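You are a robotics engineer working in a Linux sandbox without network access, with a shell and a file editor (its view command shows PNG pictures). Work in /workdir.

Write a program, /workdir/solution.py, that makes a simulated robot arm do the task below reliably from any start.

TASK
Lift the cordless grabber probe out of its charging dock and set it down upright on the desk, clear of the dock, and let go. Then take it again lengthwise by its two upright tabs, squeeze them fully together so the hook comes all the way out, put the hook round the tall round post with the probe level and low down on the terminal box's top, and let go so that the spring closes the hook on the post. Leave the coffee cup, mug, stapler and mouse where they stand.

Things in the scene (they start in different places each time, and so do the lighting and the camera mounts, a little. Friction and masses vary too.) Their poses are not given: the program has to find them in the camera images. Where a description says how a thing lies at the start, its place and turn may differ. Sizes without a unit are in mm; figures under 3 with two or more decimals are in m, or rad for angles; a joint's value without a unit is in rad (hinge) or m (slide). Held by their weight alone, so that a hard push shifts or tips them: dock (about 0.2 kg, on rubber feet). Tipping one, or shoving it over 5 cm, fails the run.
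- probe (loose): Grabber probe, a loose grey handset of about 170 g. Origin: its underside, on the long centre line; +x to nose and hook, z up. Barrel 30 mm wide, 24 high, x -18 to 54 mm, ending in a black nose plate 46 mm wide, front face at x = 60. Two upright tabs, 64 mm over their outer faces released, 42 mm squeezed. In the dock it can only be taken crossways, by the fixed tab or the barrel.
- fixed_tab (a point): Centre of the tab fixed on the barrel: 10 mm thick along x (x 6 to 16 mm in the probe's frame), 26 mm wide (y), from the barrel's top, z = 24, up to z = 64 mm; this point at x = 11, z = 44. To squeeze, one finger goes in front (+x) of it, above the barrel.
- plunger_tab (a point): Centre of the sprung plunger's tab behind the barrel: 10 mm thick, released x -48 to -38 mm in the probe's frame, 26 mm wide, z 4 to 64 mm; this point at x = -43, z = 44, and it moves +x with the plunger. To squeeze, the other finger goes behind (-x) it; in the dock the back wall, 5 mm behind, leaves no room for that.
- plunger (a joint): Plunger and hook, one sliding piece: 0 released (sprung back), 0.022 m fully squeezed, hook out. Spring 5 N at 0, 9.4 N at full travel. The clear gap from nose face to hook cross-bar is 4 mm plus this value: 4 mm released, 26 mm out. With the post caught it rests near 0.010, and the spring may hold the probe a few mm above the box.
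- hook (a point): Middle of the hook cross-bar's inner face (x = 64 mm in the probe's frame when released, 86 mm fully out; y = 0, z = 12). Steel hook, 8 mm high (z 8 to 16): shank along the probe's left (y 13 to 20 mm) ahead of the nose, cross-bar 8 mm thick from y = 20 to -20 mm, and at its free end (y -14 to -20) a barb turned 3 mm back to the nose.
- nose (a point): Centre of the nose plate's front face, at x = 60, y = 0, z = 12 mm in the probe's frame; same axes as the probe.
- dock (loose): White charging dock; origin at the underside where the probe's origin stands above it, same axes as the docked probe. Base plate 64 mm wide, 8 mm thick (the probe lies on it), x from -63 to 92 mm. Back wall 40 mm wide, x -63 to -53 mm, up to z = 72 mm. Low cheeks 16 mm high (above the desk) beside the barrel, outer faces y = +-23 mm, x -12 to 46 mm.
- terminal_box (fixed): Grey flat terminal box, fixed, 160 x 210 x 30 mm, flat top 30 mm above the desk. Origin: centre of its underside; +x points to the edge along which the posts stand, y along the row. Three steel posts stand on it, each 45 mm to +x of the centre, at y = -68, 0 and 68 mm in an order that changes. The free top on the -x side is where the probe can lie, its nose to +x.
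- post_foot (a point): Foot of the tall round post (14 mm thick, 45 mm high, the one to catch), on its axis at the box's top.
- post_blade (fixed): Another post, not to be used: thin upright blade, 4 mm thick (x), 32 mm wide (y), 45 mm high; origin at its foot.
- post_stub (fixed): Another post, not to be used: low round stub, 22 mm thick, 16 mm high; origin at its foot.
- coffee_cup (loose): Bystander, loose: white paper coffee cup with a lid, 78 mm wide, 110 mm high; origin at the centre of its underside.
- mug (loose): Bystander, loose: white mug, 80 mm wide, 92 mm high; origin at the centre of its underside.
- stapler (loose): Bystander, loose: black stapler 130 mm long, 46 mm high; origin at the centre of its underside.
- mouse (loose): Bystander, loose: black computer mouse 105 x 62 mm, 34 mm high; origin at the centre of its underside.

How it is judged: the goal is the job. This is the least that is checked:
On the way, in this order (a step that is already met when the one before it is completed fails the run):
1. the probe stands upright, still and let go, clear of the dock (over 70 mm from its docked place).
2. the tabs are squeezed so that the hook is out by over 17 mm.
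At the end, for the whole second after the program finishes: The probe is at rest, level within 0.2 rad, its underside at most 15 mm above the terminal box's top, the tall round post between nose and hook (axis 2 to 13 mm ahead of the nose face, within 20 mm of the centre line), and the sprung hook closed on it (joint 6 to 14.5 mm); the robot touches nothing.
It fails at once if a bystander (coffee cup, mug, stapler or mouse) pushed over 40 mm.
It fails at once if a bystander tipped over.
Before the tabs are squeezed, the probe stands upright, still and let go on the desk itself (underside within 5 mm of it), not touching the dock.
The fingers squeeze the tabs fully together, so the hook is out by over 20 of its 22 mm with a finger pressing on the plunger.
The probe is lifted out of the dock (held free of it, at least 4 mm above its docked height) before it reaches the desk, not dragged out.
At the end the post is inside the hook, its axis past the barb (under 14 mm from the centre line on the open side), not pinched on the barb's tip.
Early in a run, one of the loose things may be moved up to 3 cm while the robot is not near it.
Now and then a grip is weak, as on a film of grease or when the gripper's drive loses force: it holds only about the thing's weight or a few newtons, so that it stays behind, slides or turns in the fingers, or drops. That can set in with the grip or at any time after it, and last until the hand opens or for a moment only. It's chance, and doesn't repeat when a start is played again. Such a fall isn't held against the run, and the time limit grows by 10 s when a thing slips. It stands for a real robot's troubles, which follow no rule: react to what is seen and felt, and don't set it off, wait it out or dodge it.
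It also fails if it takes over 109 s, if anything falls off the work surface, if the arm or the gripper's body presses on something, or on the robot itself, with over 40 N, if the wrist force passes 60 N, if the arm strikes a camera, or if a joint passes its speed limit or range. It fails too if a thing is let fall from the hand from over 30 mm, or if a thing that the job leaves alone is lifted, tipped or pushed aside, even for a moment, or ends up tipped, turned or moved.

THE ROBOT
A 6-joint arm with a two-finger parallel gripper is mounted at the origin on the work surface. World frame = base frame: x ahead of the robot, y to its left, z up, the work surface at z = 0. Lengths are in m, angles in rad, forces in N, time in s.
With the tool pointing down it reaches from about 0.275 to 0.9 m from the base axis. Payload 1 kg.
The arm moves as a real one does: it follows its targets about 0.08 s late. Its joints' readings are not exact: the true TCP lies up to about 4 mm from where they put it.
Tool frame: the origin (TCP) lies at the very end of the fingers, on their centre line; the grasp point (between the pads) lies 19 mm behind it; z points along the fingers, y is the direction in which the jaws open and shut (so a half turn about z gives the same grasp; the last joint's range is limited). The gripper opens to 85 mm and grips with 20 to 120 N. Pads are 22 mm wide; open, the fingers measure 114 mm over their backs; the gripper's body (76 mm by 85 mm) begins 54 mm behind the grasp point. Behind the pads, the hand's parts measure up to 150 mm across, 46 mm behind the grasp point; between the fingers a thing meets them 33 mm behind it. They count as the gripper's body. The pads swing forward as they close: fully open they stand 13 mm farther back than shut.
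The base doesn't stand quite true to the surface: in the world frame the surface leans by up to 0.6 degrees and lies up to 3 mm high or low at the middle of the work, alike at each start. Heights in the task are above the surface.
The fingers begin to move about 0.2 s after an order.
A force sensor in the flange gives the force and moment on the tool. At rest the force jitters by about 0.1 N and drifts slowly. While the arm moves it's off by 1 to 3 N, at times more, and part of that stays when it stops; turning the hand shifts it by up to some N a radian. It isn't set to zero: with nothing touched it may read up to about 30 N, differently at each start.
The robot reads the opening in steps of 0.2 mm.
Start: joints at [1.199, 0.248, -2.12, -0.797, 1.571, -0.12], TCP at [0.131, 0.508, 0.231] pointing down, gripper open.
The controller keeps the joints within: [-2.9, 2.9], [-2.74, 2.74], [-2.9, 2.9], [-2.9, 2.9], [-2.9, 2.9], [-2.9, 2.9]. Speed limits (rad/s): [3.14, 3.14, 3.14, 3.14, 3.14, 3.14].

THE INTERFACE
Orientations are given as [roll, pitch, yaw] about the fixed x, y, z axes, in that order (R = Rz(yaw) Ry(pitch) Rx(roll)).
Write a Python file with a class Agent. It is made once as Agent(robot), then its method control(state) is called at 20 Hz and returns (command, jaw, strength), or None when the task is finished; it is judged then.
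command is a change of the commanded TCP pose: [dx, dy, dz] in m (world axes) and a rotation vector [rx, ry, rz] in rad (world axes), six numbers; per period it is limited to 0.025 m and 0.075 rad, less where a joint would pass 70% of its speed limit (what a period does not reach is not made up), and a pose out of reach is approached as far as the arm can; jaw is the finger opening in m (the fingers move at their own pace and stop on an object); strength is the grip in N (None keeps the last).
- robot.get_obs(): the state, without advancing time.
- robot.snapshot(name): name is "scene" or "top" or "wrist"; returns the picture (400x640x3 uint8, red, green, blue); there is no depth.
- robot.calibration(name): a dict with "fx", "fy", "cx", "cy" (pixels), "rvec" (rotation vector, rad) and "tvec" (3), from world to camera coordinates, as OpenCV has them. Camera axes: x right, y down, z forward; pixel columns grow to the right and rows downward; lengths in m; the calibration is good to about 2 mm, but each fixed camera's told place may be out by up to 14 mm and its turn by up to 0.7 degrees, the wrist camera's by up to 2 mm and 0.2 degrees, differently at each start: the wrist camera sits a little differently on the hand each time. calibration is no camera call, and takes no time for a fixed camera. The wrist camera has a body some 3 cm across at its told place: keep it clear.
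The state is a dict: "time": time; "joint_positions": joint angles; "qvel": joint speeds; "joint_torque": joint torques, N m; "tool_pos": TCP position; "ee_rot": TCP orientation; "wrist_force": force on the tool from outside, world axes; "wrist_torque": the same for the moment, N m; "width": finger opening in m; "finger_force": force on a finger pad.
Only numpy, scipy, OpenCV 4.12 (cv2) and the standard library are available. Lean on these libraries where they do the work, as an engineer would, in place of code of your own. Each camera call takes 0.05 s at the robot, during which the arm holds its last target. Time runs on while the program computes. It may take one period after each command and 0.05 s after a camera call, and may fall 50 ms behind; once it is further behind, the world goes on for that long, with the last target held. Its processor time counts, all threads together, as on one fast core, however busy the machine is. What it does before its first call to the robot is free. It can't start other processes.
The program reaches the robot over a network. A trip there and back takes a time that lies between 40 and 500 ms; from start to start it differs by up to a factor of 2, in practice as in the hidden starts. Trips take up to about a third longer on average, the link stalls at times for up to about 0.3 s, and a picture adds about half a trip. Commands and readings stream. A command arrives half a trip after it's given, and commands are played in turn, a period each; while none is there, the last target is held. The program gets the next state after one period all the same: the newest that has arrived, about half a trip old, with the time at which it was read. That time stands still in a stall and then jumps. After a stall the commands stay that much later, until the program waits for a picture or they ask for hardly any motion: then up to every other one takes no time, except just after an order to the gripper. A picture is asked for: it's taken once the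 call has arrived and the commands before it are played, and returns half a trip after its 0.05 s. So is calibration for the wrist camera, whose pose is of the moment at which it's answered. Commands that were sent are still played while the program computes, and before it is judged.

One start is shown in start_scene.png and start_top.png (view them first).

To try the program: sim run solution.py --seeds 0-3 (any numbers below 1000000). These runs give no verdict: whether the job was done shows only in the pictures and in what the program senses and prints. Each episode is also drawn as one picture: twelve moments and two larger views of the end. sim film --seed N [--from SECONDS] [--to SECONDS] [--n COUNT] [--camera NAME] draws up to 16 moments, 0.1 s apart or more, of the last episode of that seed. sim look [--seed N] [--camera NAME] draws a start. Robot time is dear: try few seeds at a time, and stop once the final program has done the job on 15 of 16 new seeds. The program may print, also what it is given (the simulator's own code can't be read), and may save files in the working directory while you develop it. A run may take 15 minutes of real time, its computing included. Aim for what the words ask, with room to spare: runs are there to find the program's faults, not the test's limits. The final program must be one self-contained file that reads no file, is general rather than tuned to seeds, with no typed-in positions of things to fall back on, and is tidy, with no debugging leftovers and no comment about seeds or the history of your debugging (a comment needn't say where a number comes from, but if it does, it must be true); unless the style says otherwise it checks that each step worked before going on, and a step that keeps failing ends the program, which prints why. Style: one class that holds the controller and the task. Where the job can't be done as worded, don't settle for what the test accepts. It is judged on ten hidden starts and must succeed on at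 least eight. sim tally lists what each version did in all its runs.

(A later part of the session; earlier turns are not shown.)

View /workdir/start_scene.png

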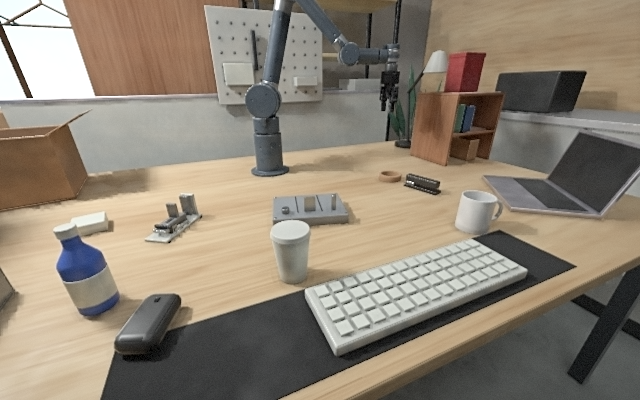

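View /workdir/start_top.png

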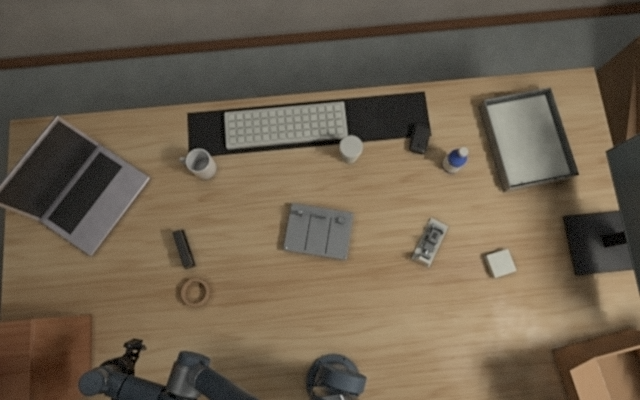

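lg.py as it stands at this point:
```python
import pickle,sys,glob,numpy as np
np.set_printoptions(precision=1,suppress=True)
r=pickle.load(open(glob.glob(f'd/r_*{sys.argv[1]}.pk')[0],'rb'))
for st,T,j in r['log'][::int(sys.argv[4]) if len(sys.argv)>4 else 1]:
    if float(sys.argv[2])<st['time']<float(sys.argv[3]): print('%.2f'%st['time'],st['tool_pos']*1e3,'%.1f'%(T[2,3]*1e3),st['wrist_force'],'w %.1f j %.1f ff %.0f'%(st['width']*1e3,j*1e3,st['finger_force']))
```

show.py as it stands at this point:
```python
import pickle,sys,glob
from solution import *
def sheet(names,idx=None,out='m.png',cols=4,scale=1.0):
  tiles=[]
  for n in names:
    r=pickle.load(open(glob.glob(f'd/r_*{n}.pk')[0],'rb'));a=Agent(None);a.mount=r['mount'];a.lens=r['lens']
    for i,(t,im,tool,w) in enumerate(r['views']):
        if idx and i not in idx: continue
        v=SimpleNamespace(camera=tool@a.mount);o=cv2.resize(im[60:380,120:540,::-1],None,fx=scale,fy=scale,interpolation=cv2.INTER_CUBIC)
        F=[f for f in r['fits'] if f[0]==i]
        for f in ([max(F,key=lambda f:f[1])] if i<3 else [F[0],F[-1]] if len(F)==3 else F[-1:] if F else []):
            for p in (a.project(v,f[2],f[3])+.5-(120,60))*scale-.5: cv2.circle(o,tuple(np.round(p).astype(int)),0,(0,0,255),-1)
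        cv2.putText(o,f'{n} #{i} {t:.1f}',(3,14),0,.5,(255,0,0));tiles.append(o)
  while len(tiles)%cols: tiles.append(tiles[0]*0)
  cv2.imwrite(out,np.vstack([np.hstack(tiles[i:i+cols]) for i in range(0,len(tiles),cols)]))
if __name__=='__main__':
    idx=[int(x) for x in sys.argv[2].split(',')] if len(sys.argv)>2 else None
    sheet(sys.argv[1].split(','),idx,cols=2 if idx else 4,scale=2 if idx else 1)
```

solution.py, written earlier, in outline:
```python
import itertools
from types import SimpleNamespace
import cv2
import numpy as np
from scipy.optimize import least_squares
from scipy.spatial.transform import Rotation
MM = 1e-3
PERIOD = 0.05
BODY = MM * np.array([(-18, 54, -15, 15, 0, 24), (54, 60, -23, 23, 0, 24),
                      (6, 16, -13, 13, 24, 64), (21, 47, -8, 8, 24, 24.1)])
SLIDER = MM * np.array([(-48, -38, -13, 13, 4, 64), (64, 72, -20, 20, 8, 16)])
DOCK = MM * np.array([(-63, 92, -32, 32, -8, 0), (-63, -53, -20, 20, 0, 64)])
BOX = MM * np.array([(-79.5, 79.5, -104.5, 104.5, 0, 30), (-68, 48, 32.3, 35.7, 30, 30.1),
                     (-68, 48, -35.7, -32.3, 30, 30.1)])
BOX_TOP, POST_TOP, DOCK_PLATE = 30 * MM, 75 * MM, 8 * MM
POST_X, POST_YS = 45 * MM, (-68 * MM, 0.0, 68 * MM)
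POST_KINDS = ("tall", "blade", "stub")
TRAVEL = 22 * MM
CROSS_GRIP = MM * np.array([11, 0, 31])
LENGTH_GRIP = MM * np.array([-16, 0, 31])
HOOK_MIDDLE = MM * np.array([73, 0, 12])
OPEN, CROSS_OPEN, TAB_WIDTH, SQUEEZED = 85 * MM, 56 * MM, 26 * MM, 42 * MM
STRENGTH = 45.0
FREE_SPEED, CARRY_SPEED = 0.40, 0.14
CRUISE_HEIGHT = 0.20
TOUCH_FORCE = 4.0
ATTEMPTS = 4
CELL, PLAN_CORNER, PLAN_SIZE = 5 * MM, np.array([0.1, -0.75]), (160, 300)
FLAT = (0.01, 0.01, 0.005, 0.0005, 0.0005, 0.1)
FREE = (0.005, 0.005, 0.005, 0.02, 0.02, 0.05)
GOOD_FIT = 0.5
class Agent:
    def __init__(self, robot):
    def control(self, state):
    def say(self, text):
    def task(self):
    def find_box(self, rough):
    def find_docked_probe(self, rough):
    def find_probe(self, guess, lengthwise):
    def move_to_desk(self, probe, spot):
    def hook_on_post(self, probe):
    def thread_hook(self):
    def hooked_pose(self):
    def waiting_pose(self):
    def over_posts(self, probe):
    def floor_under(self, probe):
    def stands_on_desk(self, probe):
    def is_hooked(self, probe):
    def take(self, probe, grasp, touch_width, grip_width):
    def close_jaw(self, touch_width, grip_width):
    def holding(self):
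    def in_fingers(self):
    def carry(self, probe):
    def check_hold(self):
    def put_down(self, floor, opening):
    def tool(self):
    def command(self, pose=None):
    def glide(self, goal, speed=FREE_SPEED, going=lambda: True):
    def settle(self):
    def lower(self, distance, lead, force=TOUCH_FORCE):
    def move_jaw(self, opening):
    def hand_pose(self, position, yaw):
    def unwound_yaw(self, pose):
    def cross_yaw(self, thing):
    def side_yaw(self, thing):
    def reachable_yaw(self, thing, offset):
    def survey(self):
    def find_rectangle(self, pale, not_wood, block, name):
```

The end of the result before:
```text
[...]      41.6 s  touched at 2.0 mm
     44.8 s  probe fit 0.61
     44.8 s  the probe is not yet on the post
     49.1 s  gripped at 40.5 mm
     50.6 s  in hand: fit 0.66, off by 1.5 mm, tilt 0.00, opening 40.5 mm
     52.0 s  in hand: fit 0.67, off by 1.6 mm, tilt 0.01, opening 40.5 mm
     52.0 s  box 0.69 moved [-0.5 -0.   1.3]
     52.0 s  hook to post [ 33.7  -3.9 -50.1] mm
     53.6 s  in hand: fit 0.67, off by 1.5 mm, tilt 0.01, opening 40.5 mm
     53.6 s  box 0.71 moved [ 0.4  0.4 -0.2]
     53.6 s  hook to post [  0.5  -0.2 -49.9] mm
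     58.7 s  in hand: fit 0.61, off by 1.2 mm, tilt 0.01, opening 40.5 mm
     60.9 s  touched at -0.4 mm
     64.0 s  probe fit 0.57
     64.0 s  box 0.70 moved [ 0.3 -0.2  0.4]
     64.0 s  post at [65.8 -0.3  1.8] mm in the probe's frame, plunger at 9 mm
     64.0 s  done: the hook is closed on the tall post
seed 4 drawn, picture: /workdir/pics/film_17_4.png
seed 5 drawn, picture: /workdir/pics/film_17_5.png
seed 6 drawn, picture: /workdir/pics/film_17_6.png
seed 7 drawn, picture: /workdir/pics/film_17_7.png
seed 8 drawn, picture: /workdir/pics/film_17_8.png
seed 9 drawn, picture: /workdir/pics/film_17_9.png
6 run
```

```bash
cd /workdir; python3 lg.py 775 31.5 42 2; python3 lg.py 3986 15.5 20 2; python3 show.py 775 6,7,8,9; sim film --seed 9 --from 32 --to 39 --n 12 --camera scene
```

View /workdir/m.png

View /workdir/pics/film_17_9.png

```text
32.11 [ 425.7 -392.4  112.9] 112.8 [ -8.7  -5.9 -14.9] w 40.5 j 0.0 ff 46
32.21 [ 425.8 -392.4  112.9] 112.8 [ -8.8  -5.8 -14.7] w 40.5 j 0.0 ff 46
32.33 [ 425.7 -392.4  112.9] 112.9 [ -8.6  -5.6 -15.1] w 40.5 j 0.0 ff 46
32.42 [ 425.8 -392.4  112.9] 112.9 [ -8.6  -5.8 -15. ] w 40.5 j 0.0 ff 46
32.48 [ 425.7 -392.4  112.9] 112.9 [ -8.7  -5.6 -14.9] w 40.5 j 0.0 ff 46
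32.61 [ 426.  -392.1  112.9] 112.9 [ -9.   -5.8 -14.6] w 40.5 j 0.0 ff 46
32.71 [ 427.8 -390.3  113. ] 112.9 [ -8.7  -6.1 -14.1] w 40.5 j 0.0 ff 46
32.83 [ 429.2 -385.3  111.7] 112.9 [ -8.1  -6.6 -14.8] w 40.5 j 0.0 ff 46
32.88 [ 429.9 -382.6  111.3] 113.0 [ -8.2  -7.1 -14.8] w 40.5 j 0.0 ff 46
33.03 [ 433.9 -374.2  112.3] 113.0 [ -8.1  -6.  -13.8] w 40.5 j 0.0 ff 46
33.08 [ 435.1 -371.4  112.4] 113.0 [ -8.7  -6.5 -14.6] w 40.5 j 0.0 ff 46
33.22 [ 439.5 -360.9  112.7] 113.0 [ -8.   -6.8 -14.9] w 40.5 j 0.0 ff 46
33.33 [ 442.5 -354.2  112.7] 113.0 [ -8.   -5.9 -14.2] w 40.5 j 0.0 ff 46
33.39 [ 443.8 -351.1  113. ] 113.1 [ -9.8  -7.3 -14.1] w 40.5 j 0.0 ff 46
33.49 [ 448.  -341.1  112.9] 113.1 [ -8.3  -6.5 -14.2] w 40.5 j 0.0 ff 46
33.60 [ 452.8 -330.1  112.9] 113.1 [ -8.9  -5.6 -14.5] w 40.5 j 0.0 ff 46
33.70 [ 457.4 -319.5  113. ] 113.2 [ -7.9  -5.9 -14.2] w 40.5 j 0.0 ff 46
33.83 [ 463.9 -304.5  113. ] 113.2 [ -8.7  -6.5 -13.5] w 40.5 j 0.0 ff 46
33.92 [ 468.5 -293.8  113. ] 113.2 [ -8.4  -6.3 -13.1] w 40.5 j 0.0 ff 46
34.02 [ 473.7 -281.8  113. ] 113.2 [ -8.7  -6.1 -14.4] w 40.5 j 0.0 ff 46
34.12 [ 479.  -269.5  113.1] 113.3 [ -8.4  -6.6 -14.2] w 40.5 j 0.0 ff 46
34.18 [ 482.2 -262.2  113.1] 113.3 [ -8.8  -6.  -14.1] w 40.5 j 0.0 ff 46
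34.27 [ 487.2 -250.6  113.1] 113.3 [ -7.8  -6.  -13.9] w 40.5 j 0.0 ff 46
34.40 [ 493.7 -235.2  113.2] 113.3 [ -9.9  -7.4 -13.1] w 40.5 j 0.0 ff 46
34.48 [ 498.  -225.7  113.3] 113.4 [ -9.5  -7.5 -14.4] w 40.5 j 0.0 ff 46
34.63 [ 506.8 -205.   113.3] 113.4 [ -9.   -5.7 -13.3] w 40.5 j 0.0 ff 46
34.73 [ 511.7 -192.1  113.2] 113.4 [ -7.5  -6.5 -13.9] w 40.5 j 0.0 ff 46
34.81 [ 515.3 -182.6  113.3] 113.4 [ -8.5  -6.4 -14.5] w 40.5 j 0.0 ff 46
34.93 [ 522.9 -168.1  114.9] 113.5 [ -8.   -6.6 -13.6] w 40.5 j 0.0 ff 46
34.99 [ 526.2 -161.4  115.3] 113.5 [ -8.8  -6.6 -14.1] w 40.5 j 0.0 ff 46
35.12 [ 532.1 -147.9  114.8] 113.5 [ -9.9  -7.7 -12.3] w 40.5 j 0.0 ff 46
35.23 [ 540.7 -137.6  118. ] 113.5 [-10.   -9.2  -4.8] w 40.5 j 0.0 ff 47
35.33 [ 546.3 -128.6  119.4] 113.5 [-11.5 -10.9  -1.9] w 40.5 j 0.0 ff 48
35.42 [ 550.1 -121.3  120. ] 113.5 [-13.  -13.   -0.5] w 40.5 j 0.0 ff 48
35.52 [ 555.2 -113.7  121.7] 113.5 [-14.2 -12.4   3.9] w 40.5 j 0.0 ff 47
35.63 [ 559.1 -107.4  122.8] 113.5 [-18.3 -14.9   8.5] w 40.5 j 0.0 ff 47
35.71 [ 562.1 -102.   123.7] 113.6 [-18.5 -14.5   9.8] w 40.5 j 0.0 ff 47
35.77 [563.7 -98.7 123.8] 113.6 [-21.3 -16.4  12.6] w 40.5 j 0.0 ff 49
35.91 [565.3 -93.9 123.3] 113.6 [-27.6 -18.9  15.3] w 40.5 j 0.0 ff 59
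36.02 [566.  -92.5 123.4] 113.6 [-32.5 -22.9  17.6] w 40.7 j 0.0 ff 63
36.12 [566.6 -91.4 123.4] 122.6 [-35.4 -25.1  20. ] w 40.7 j 0.0 ff 65
36.98 [567.9 -89.1 123.1] 118.9 [-33.3 -25.9  18.3] w 40.7 j 0.0 ff 71
37.07 [567.9 -89.1 123.2] 114.6 [-33.3 -25.8  18.1] w 40.7 j 0.0 ff 71
37.21 [567.9 -89.1 123.1] 112.5 [-33.5 -25.7  18.2] w 40.7 j 0.0 ff 71
37.29 [567.9 -89.2 123.2] 112.5 [-33.3 -25.6  18.1] w 40.7 j 0.0 ff 71
37.42 [568.  -89.2 123. ] 112.5 [-36.5 -25.6  21.5] w 40.7 j 0.0 ff 72
37.48 [568.5 -89.6 122.6] 112.5 [-41.4 -25.5  28.3] w 40.7 j 0.0 ff 73
37.62 [578.  -72.8 119.6] 112.5 [-15.3  -6.6  14.2] w 40.7 j 0.0 ff 71
37.72 [579.7 -75.2 119. ] 112.5 [-19.   -7.8  22.3] w 40.7 j 0.0 ff 71
37.83 [579.7 -74.6 118.9] 112.5 [-18.3 -12.9  21.3] w 40.7 j 0.0 ff 71
37.91 [578.2 -67.1 117.2] 101.4 [-14.8 -10.3  16.9] w 40.7 j 0.0 ff 79
38.77 [561.5 -42.3 102. ] 92.4 [ -8.7  -5.6 -14.7] w 40.7 j 0.0 ff 66
38.86 [562.  -42.5 102.6] 80.3 [ -7.7  -5.2 -14.1] w 40.7 j 0.0 ff 66
38.92 [561.8 -42.7 102.6] 71.3 [ -7.9  -4.8 -14.4] w 40.7 j 0.0 ff 66
39.05 [562.  -43.1 102.9] 69.9 [ -8.1  -4.7 -14.3] w 40.7 j 0.0 ff 66
39.17 [563.1 -43.5 103.5] 69.9 [ -8.8  -5.3 -13.1] w 40.7 j 0.0 ff 66
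39.27 [565.5 -44.   97.4] 69.9 [ -7.8  -5.8 -12.5] w 40.7 j 0.0 ff 66
39.38 [562.  -43.3  80.6] 69.9 [ -9.4  -4.5 -14.8] w 40.7 j 0.0 ff 66
39.48 [561.7 -43.4  71.3] 69.9 [ -8.5  -5.1 -13.9] w 40.7 j 0.0 ff 66
39.58 [561.7 -43.3  69.8] 69.9 [ -8.9  -4.9 -14.3] w 40.7 j 0.0 ff 66
39.67 [562.3 -43.5  70.4] 69.1 [ -8.6  -6.1 -14.1] w 40.7 j 0.0 ff 66
39.77 [562.2 -43.4  70.3] 68.2 [ -8.5  -5.6 -14.4] w 40.7 j 0.0 ff 66
39.88 [561.9 -43.3  70. ] 67.4 [ -9.   -5.5 -14.9] w 40.7 j 0.0 ff 66
39.97 [562.1 -43.4  70.3] 67.1 [ -8.9  -5.3 -14.3] w 40.7 j 0.0 ff 66
40.06 [561.9 -43.3  70.1] 67.1 [ -8.8  -5.  -14.8] w 40.7 j 0.0 ff 66
40.16 [562.1 -43.4  70.1] 67.1 [ -9.   -5.7 -14. ] w 40.7 j 0.0 ff 66
40.23 [561.8 -43.4  69.1] 66.2 [ -8.8  -5.7 -14.1] w 40.7 j 0.0 ff 66
40.33 [561.6 -43.3  68. ] 65.4 [ -9.   -5.5 -14.2] w 40.7 j 0.0 ff 66
40.48 [561.5 -43.3  67.1] 64.5 [ -8.9  -5.4 -13.5] w 40.7 j 0.0 ff 66
40.57 [561.7 -43.3  67.2] 64.1 [ -8.7  -5.4 -13.5] w 40.7 j 0.0 ff 66
40.65 [561.6 -43.3  67.1] 64.1 [ -8.6  -5.7 -13.9] w 40.7 j 0.0 ff 66
40.77 [561.8 -43.4  66.7] 63.7 [ -7.9  -5.3 -14.1] w 40.7 j 0.0 ff 66
40.86 [561.6 -43.3  65.6] 62.8 [ -7.9  -5.2 -14.4] w 40.7 j 0.0 ff 66
40.94 [561.7 -43.3  64.9] 61.9 [ -8.1  -6.  -14.3] w 40.7 j 0.0 ff 66
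41.07 [561.5 -43.3  64. ] 61.1 [ -8.5  -5.8 -14.2] w 40.7 j 0.0 ff 66
41.15 [561.7 -43.3  64. ] 61.0 [ -8.4  -5.7 -13.8] w 40.7 j 0.0 ff 66
41.24 [561.7 -43.3  64. ] 61.0 [ -8.4  -5.9 -14.2] w 40.7 j 0.0 ff 66
41.34 [561.8 -43.4  63.4] 60.5 [ -8.4  -5.9 -14.4] w 40.7 j 0.0 ff 66
41.48 [562.1 -43.4  62.5] 59.6 [ -9.2  -5.7 -11.7] w 40.7 j 0.0 ff 67
41.58 [562.5 -43.4  62.3] 62.3 [-10.1  -5.4  -8.5] w 40.7 j 0.0 ff 67
41.62 [562.7 -43.4  62.3] 62.3 [-10.7  -5.   -7.5] w 40.7 j 43.7 ff 67
41.78 [562.7 -43.5  62.3] 62.3 [-11.1  -5.4  -6.1] w 40.7 j 49.7 ff 67
41.88 [562.8 -43.5  62.3] 62.3 [-11.5  -5.3  -5.8] w 40.7 j 55.7 ff 67
41.94 [563.2 -43.5  62.2] 62.3 [-12.   -5.5  -3.4] w 40.7 j 61.7 ff 68
16.08 [ 490.  -154.9   59.5] 51.7 [  6.4 -20.5  -5.5] w 25.2 j 0.0 ff 44
16.18 [ 490.1 -154.9   59.5] 43.7 [  6.1 -20.5  -5.6] w 25.2 j 0.0 ff 44
16.28 [ 490.1 -154.9   59.5] 39.8 [  6.1 -20.4  -5.7] w 25.2 j 0.0 ff 44
16.39 [ 491.7 -155.6   59.9] 39.8 [  6.9 -20.8  -4.3] w 25.2 j 0.0 ff 44
16.48 [ 490.8 -155.3   53.3] 39.8 [  7.3 -21.2  -4.9] w 25.2 j 0.0 ff 44
16.57 [ 488.7 -154.3   43. ] 39.8 [  7.5 -19.6  -6.8] w 25.2 j 0.0 ff 44
16.67 [ 487.6 -153.8   38.3] 39.8 [  5.8 -19.6  -6.4] w 25.2 j 0.0 ff 44
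16.79 [ 489.7 -154.8   39.5] 39.4 [  6.7 -21.4  -3.9] w 25.2 j 0.0 ff 44
16.89 [ 489.6 -154.7   39.3] 38.5 [  5.5 -20.9  -5. ] w 25.2 j 0.0 ff 44
16.99 [ 489.8 -154.9   39.4] 37.6 [  6.2 -20.6  -4.9] w 25.2 j 0.0 ff 44
17.07 [ 489.8 -155.1   39.4] 36.8 [  6.1 -20.8  -5.1] w 25.2 j 0.0 ff 44
17.19 [ 489.9 -155.2   39.5] 36.5 [  5.9 -20.5  -5.3] w 25.2 j 0.0 ff 44
17.27 [ 490.3 -155.4   39.3] 36.3 [  6.4 -20.4  -5.1] w 25.2 j 0.0 ff 44
17.34 [ 490.1 -155.3   38.5] 35.6 [  6.3 -20.1  -5.3] w 25.2 j 0.0 ff 44
17.45 [ 490.  -155.3   37.3] 34.7 [  6.1 -20.6  -5.8] w 25.2 j 0.0 ff 44
17.59 [ 489.9 -155.2   36.4] 33.9 [  6.2 -20.7  -6.3] w 25.2 j 0.0 ff 44
17.68 [ 490.1 -155.3   36.5] 33.5 [  6.3 -20.6  -6.2] w 25.2 j 0.0 ff 44
17.78 [ 489.9 -155.2   35.6] 32.8 [  6.5 -20.3  -6.4] w 25.2 j 0.0 ff 44
17.88 [ 490.  -155.3   34.8] 31.9 [  6.6 -20.9  -6. ] w 25.2 j 0.0 ff 44
17.99 [ 489.9 -155.2   33.8] 31.1 [  7.4 -20.3  -6.4] w 25.2 j 0.0 ff 44
18.07 [ 489.8 -155.2   33.3] 30.3 [  6.9 -20.9  -6.1] w 25.2 j 0.0 ff 44
18.18 [ 490.1 -155.3   32.9] 29.9 [  6.6 -20.7  -5.6] w 25.2 j 0.0 ff 44
18.27 [ 490.  -155.2   32. ] 29.0 [  6.3 -20.5  -5.5] w 25.2 j 0.0 ff 44
18.38 [ 490.  -155.3   31.1] 28.2 [  6.5 -20.4  -5.6] w 25.2 j 0.0 ff 44
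18.48 [ 489.9 -155.2   30.3] 27.3 [  6.8 -20.6  -5.6] w 25.2 j 0.0 ff 44
18.59 [ 490.  -155.2   29.4] 26.5 [  6.9 -20.1  -5.5] w 25.2 j 0.0 ff 44
18.69 [ 490.  -155.2   28.6] 26.2 [  6.4 -20.3  -5.4] w 25.2 j 0.0 ff 44
18.77 [ 490.  -155.3   27.9] 26.2 [  6.7 -20.7  -5. ] w 25.2 j 0.0 ff 44
18.88 [ 490.  -155.2   27.2] 26.2 [  6.1 -20.6  -4.3] w 25.2 j 25.2 ff 45
18.99 [ 490.7 -155.5   27.2] 26.2 [  5.  -20.3   0.2] w 25.2 j 31.2 ff 45
19.07 [ 490.9 -155.6   27.2] 26.2 [  4.5 -19.9   2. ] w 25.2 j 37.2 ff 45
19.19 [ 490.9 -155.6   27.2] 26.2 [  4.1 -19.7   2.5] w 25.2 j 43.2 ff 45
19.28 [ 490.9 -155.6   27.2] 26.2 [  4.4 -19.4   2.7] w 25.2 j 49.2 ff 45
19.37 [ 490.9 -155.6   27.2] 26.2 [  4.5 -19.9   3. ] w 25.2 j 55.2 ff 45
19.48 [ 490.1 -155.4   26.3] 26.2 [  6.4 -21.   -3.1] w 30.8 j 56.0 ff 0
19.59 [ 490.4 -155.5   26.4] 26.2 [  7.  -20.8  -2.6] w 37.0 j 56.0 ff 0
19.69 [ 490.4 -155.4   26.4] 26.2 [  7.  -20.9  -2.8] w 43.0 j 56.0 ff 0
19.79 [ 490.3 -155.4   26.3] 26.2 [  7.1 -20.6  -2.7] w 49.0 j 56.0 ff 0
19.88 [ 490.4 -155.5   26.4] 27.8 [  7.2 -20.8  -3.1] w 54.8 j 56.0 ff 0
19.93 [ 490.3 -155.4   26.3] 39.1 [  6.9 -21.   -3. ] w 55.8 j 56.0 ff 0
picture: /workdir/pics/part_0_9.png
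```

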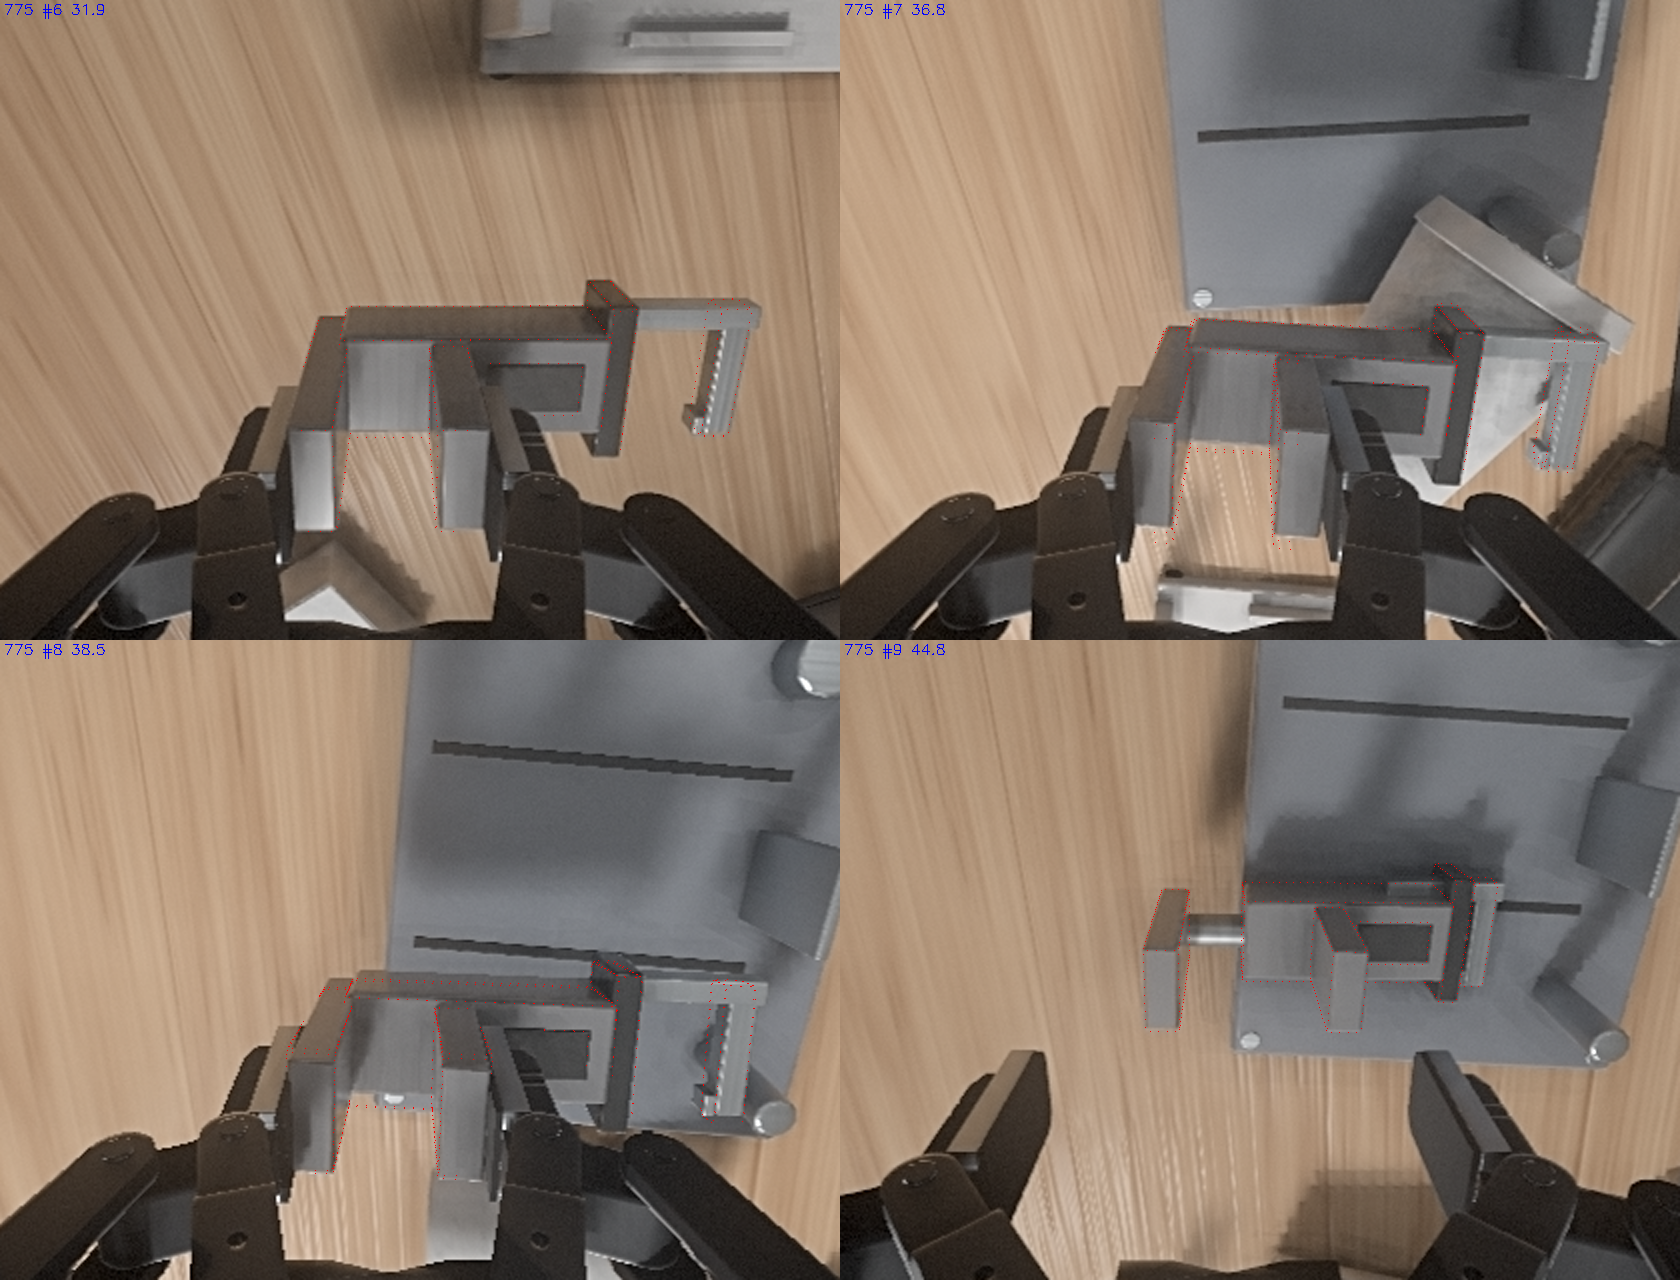

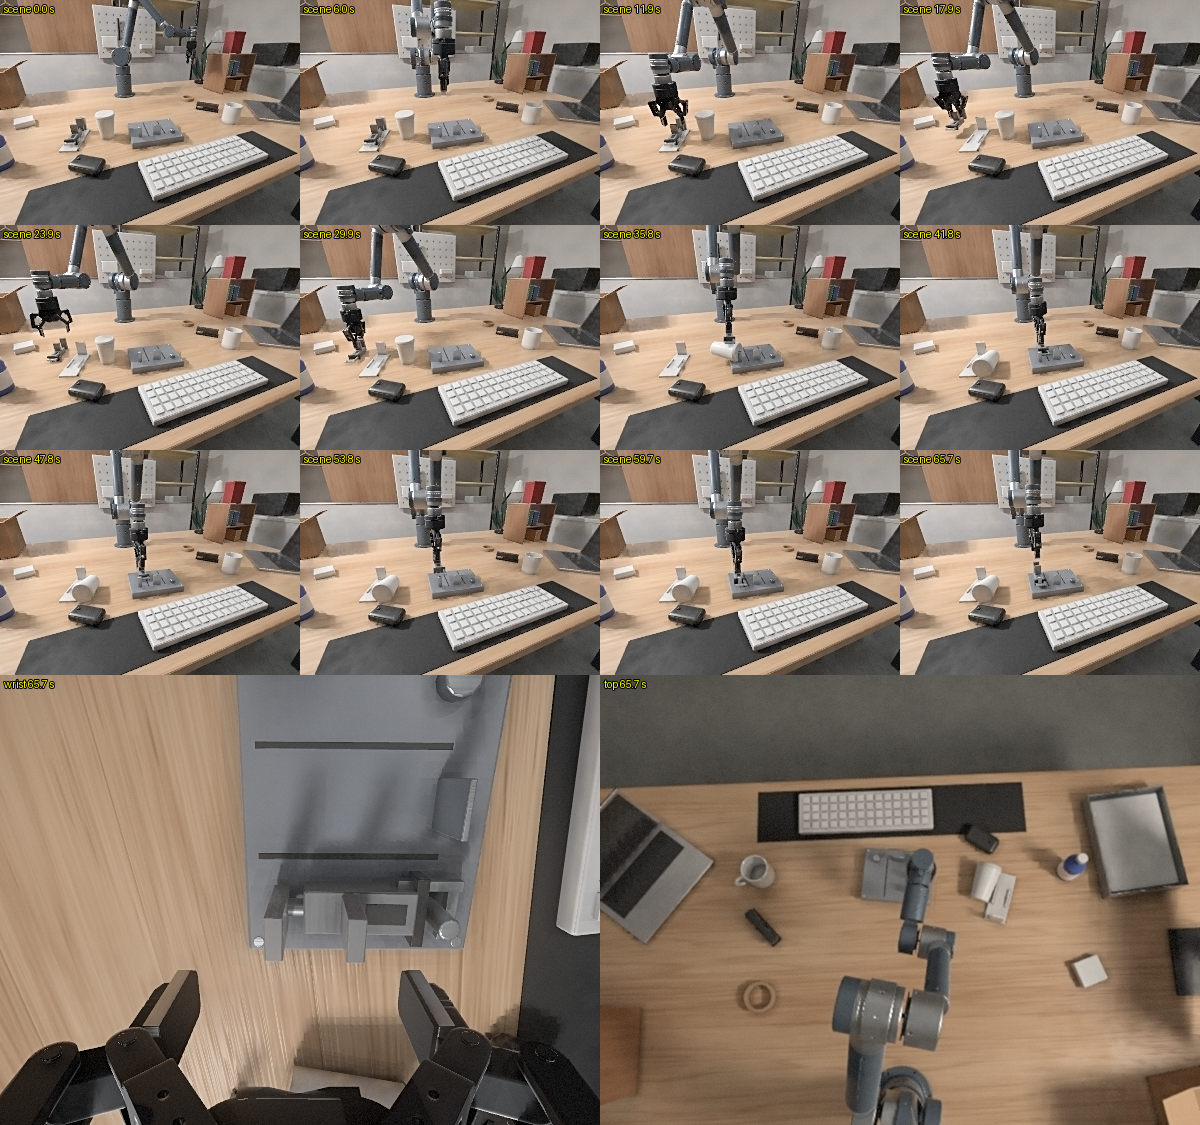

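```bash
cd /workdir; cat > t3.py <<'E'
import pickle,glob,solution
from solution import *
np.set_printoptions(precision=2,suppress=True,linewidth=150)
def peaks(a,view,T,e,thr):
    if len(e[0])<8: return 0
    off=np.arange(-2.5,2.6,.25);c=a.profiles(view,*a.outline(view,T,e),off)
    return float(np.mean((abs(off[c.argmax(1)])<=1.0)*(c.max(1)/(c.max(1)+thr))))
D=[]
for f in sorted(glob.glob('d/r_2198*')+glob.glob('d/r_2199*')):
    r=pickle.load(open(f,'rb'));a=Agent(None);a.mount=r['mount'];a.lens=r['lens'];n=len(r['views']);print(f,n)
    for i in (2,3,4,5,6,7,n-2,n-1):
        t,im,tool,w=r['views'][i];v=a.make_view(im,tool,w)
        F=[x for x in r['fits'] if x[0]==i]
        T=(F[3] if i in(2,5,n-1) else max(F[:3],key=lambda x:x[1]))[2]
        tr=0 if i<6 else .01 if i==n-1 else .022
        bl=a.probe_blocks(tr);e=a.seen_edges(v,T,bl);D.append((a,v,T,tr,i))
        bad=[]
        for G in (T@a.pose((.02,0,0),(0,0,np.pi)),T@a.pose((0,0,0),(0,0,.8)),T@a.pose((0,.06,0)),T@a.pose((.04,0,0))):
            q,B=a.fit(v,G,bl,.02,.1);eb=a.seen_edges(v,B,bl);q,B=a.refine(v,B,eb,FREE);bad.append((q,peaks(a,v,B,eb,.02),len(eb[0])))
        bad=np.array(bad);H=np.linalg.inv(tool)@T
        print(i,len(e[0]),'%.2f %.2f'%(a.support(v,T,e),peaks(a,v,T,e,.02)),bad[:,0],bad[:,1],(a.apply(H,CROSS_GRIP)*1e3),Rotation.from_matrix(T[:3,:3]).as_euler('xyz')[:2])
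B0=solution.BODY.copy()
for (r,c) in [(3,0),(3,1),(3,3),(1,5),(1,4),(1,0)]:
    out=[]
    for d in (-2,-1,-.5,0,.5,1,2):
        solution.BODY[:]=B0;solution.BODY[r,c]+=d*MM
        if (r,c)==(3,3): solution.BODY[3,2]-=d*MM
        out.append(np.mean([peaks(a,v,T,a.visible(v,T,a.block_edges(solution.BODY[r:r+1]),a.probe_blocks(tr)),.05) for a,v,T,tr,i in D]))
    print(r,c,np.array(out)*100)
E
OMP_NUM_THREADS=1 python3 t3.py
```

```text
d/r_219873986.pk 11
2 398 0.71 0.48 [0.5  0.29 0.44 0.47] [0.34 0.19 0.29 0.26] [-0.94 -1.16 57.9 ] [ 0.   -0.02]
3 228 0.70 0.39 [0.44 0.29 0.31 0.43] [0.24 0.21 0.21 0.21] [-0.65 -0.06  4.23] [-0.01 -0.04]
4 229 0.73 0.50 [0.45 0.25 0.27 0.38] [0.29 0.16 0.16 0.2 ] [-0.51  0.25  3.62] [-0.01 -0.03]
5 489 0.70 0.53 [0.4  0.3  0.25 0.32] [0.29 0.19 0.18 0.24] [ 0.4  28.58 59.41] [0.   0.01]
6 364 0.71 0.47 [0.38 0.28 0.23 0.4 ] [0.25 0.18 0.15 0.23] [-0.68 16.14  4.9 ] [-0.01 -0.01]
7 365 0.70 0.51 [0.4  0.26 0.23 0.39] [0.3  0.2  0.17 0.27] [-0.64 16.03  4.72] [-0.01 -0.01]
9 365 0.64 0.47 [0.41 0.26 0.22 0.36] [0.26 0.19 0.16 0.25] [-0.81 16.13  5.2 ] [-0.01 -0.01]
10 494 0.58 0.43 [0.39 0.23 0.21 0.3 ] [0.29 0.16 0.13 0.23] [-0.81 32.33 60.46] [ 0.02 -0.02]
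d/r_219874141.pk 11
2 396 0.66 0.48 [0.43 0.25 0.32 0.5 ] [0.3  0.17 0.18 0.33] [-0.21 -0.26 57.64] [ 0. -0.]
3 229 0.67 0.43 [0.45 0.2  0.25 0.38] [0.31 0.13 0.14 0.21] [-1.87  0.07  4.99] [ 0.   -0.05]
4 228 0.72 0.41 [0.43 0.16 0.22 0.35] [0.26 0.11 0.16 0.24] [-1.91 -0.19  5.29] [-0.   -0.05]
5 489 0.66 0.50 [0.35 0.22 0.22 0.27] [0.24 0.15 0.15 0.19] [-1.84 28.41 59.55] [0.01 0.01]
6 373 0.69 0.49 [0.37 0.25 0.19 0.37] [0.27 0.17 0.14 0.25] [-0.23 15.85  4.83] [-0.01 -0.01]
7 363 0.68 0.50 [0.41 0.16 0.16 0.38] [0.32 0.11 0.11 0.32] [-0.75 15.72  4.77] [ 0.01 -0.01]
9 363 0.65 0.46 [0.36 0.23 0.21 0.36] [0.23 0.17 0.15 0.24] [-0.62 15.71  4.44] [ 0.01 -0.01]
10 488 0.59 0.47 [0.4  0.2  0.21 0.34] [0.3  0.14 0.13 0.27] [ 0.71 31.39 59.81] [ 0.01 -0.04]
d/r_219874153.pk 11
2 396 0.70 0.53 [0.41 0.34 0.37 0.49] [0.25 0.21 0.22 0.34] [-0.21 -0.87 58.07] [0.01 0.01]
3 230 0.71 0.45 [0.44 0.27 0.21 0.38] [0.3  0.26 0.14 0.29] [ 0.67 -0.38  3.55] [-0.   -0.04]
4 237 0.74 0.56 [0.5  0.25 0.18 0.31] [0.36 0.24 0.11 0.21] [ 1.86 -0.89 -1.72] [-0.    0.04]
5 489 0.70 0.50 [0.4  0.27 0.15 0.3 ] [0.29 0.17 0.1  0.21] [-1.36 28.37 59.  ] [0.   0.01]
6 359 0.74 0.53 [0.36 0.29 0.15 0.41] [0.29 0.22 0.12 0.24] [-1.33 15.04  5.07] [-0.02 -0.  ]
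7 359 0.69 0.54 [0.38 0.25 0.29 0.37] [0.32 0.18 0.14 0.28] [-1.66 14.92  5.28] [-0.01 -0.  ]
9 357 0.66 0.51 [0.4  0.22 0.23 0.38] [0.31 0.17 0.14 0.3 ] [-1.49 14.93  4.82] [-0.01 -0.  ]
10 494 0.59 0.43 [0.39 0.22 0.24 0.33] [0.3  0.13 0.14 0.25] [-1.66 32.73 59.95] [ 0.01 -0.02]
d/r_219928934.pk 11
2 395 0.68 0.51 [0.45 0.26 0.37 0.46] [0.25 0.16 0.23 0.38] [ 0.03  0.04 57.07] [0.01 0.01]
3 239 0.69 0.53 [0.48 0.19 0.32 0.4 ] [0.31 0.16 0.19 0.28] [ 1.04  0.5  -1.59] [0.03 0.04]
4 231 0.75 0.45 [0.47 0.19 0.26 0.36] [0.32 0.15 0.19 0.24] [ 0.07 -1.2   1.2 ] [-0.  0.]
5 480 0.71 0.51 [0.37 0.26 0.23 0.3 ] [0.24 0.16 0.18 0.23] [-3.6  29.06 58.87] [0.01 0.  ]
6 364 0.73 0.52 [0.43 0.22 0.21 0.38] [0.29 0.16 0.14 0.26] [-0.48 15.02  4.81] [ 0.   -0.01]
7 361 0.70 0.55 [0.4  0.24 0.16 0.4 ] [0.31 0.19 0.09 0.3 ] [-0.85 14.88  5.12] [ 0.01 -0.02]
9 363 0.65 0.55 [0.37 0.16 0.22 0.36] [0.23 0.11 0.17 0.3 ] [-0.44 14.93  4.57] [ 0.02 -0.01]
10 490 0.59 0.46 [0.38 0.21 0.25 0.32] [0.24 0.15 0.14 0.22] [ 0.16 31.77 61.21] [ 0.02 -0.03]
d/r_219930775.pk 15
2 396 0.68 0.42 [0.46 0.28 0.39 0.47] [0.32 0.19 0.24 0.38] [-0.52 -0.89 57.09] [0.   0.01]
3 214 0.64 0.39 [0.43 0.21 0.26 0.37] [0.41 0.14 0.19 0.2 ] [-0.29  0.7   4.1 ] [ 0.   -0.07]
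4 247 0.70 0.47 [0.48 0.2  0.21 0.37] [0.37 0.15 0.13 0.23] [0.05 0.81 4.96] [-0.    0.02]
5 489 0.64 0.48 [0.34 0.25 0.31 0.3 ] [0.24 0.16 0.23 0.2 ] [-1.5  30.57 59.15] [0.02 0.  ]
6 366 0.69 0.50 [0.35 0.25 0.28 0.39] [0.29 0.17 0.18 0.26] [-0.64 16.27  4.84] [ 0.01 -0.01]
7 354 0.63 0.47 [0.35 0.22 0.4  0.38] [0.27 0.14 0.32 0.26] [-3.22 17.1   3.57] [-0.14 -0.07]
13 360 0.60 0.42 [0.34 0.23 0.22 0.36] [0.25 0.14 0.16 0.26] [-1.01 16.41  4.69] [-0.01 -0.  ]
14 491 0.54 0.39 [0.34 0.23 0.24 0.31] [0.23 0.17 0.19 0.21] [ 0.27 32.82 62.27] [ 0.01 -0.03]
3 0 [33.43 35.79 36.01 36.01 35.02 34.04 32.68]
3 1 [24.71 25.05 27.58 36.01 41.35 37.55 25.01]
3 3 [28.38 57.01 52.78 36.01 19.11 13.51 14.22]
1 5 [42.45 46.71 47.2  46.16 42.52 38.26 31.38]
1 4 [46.07 46.55 46.71 46.16 46.02 45.97 44.75]
1 0 [35.32 46.06 50.75 46.16 38.44 32.89 31.79]
```

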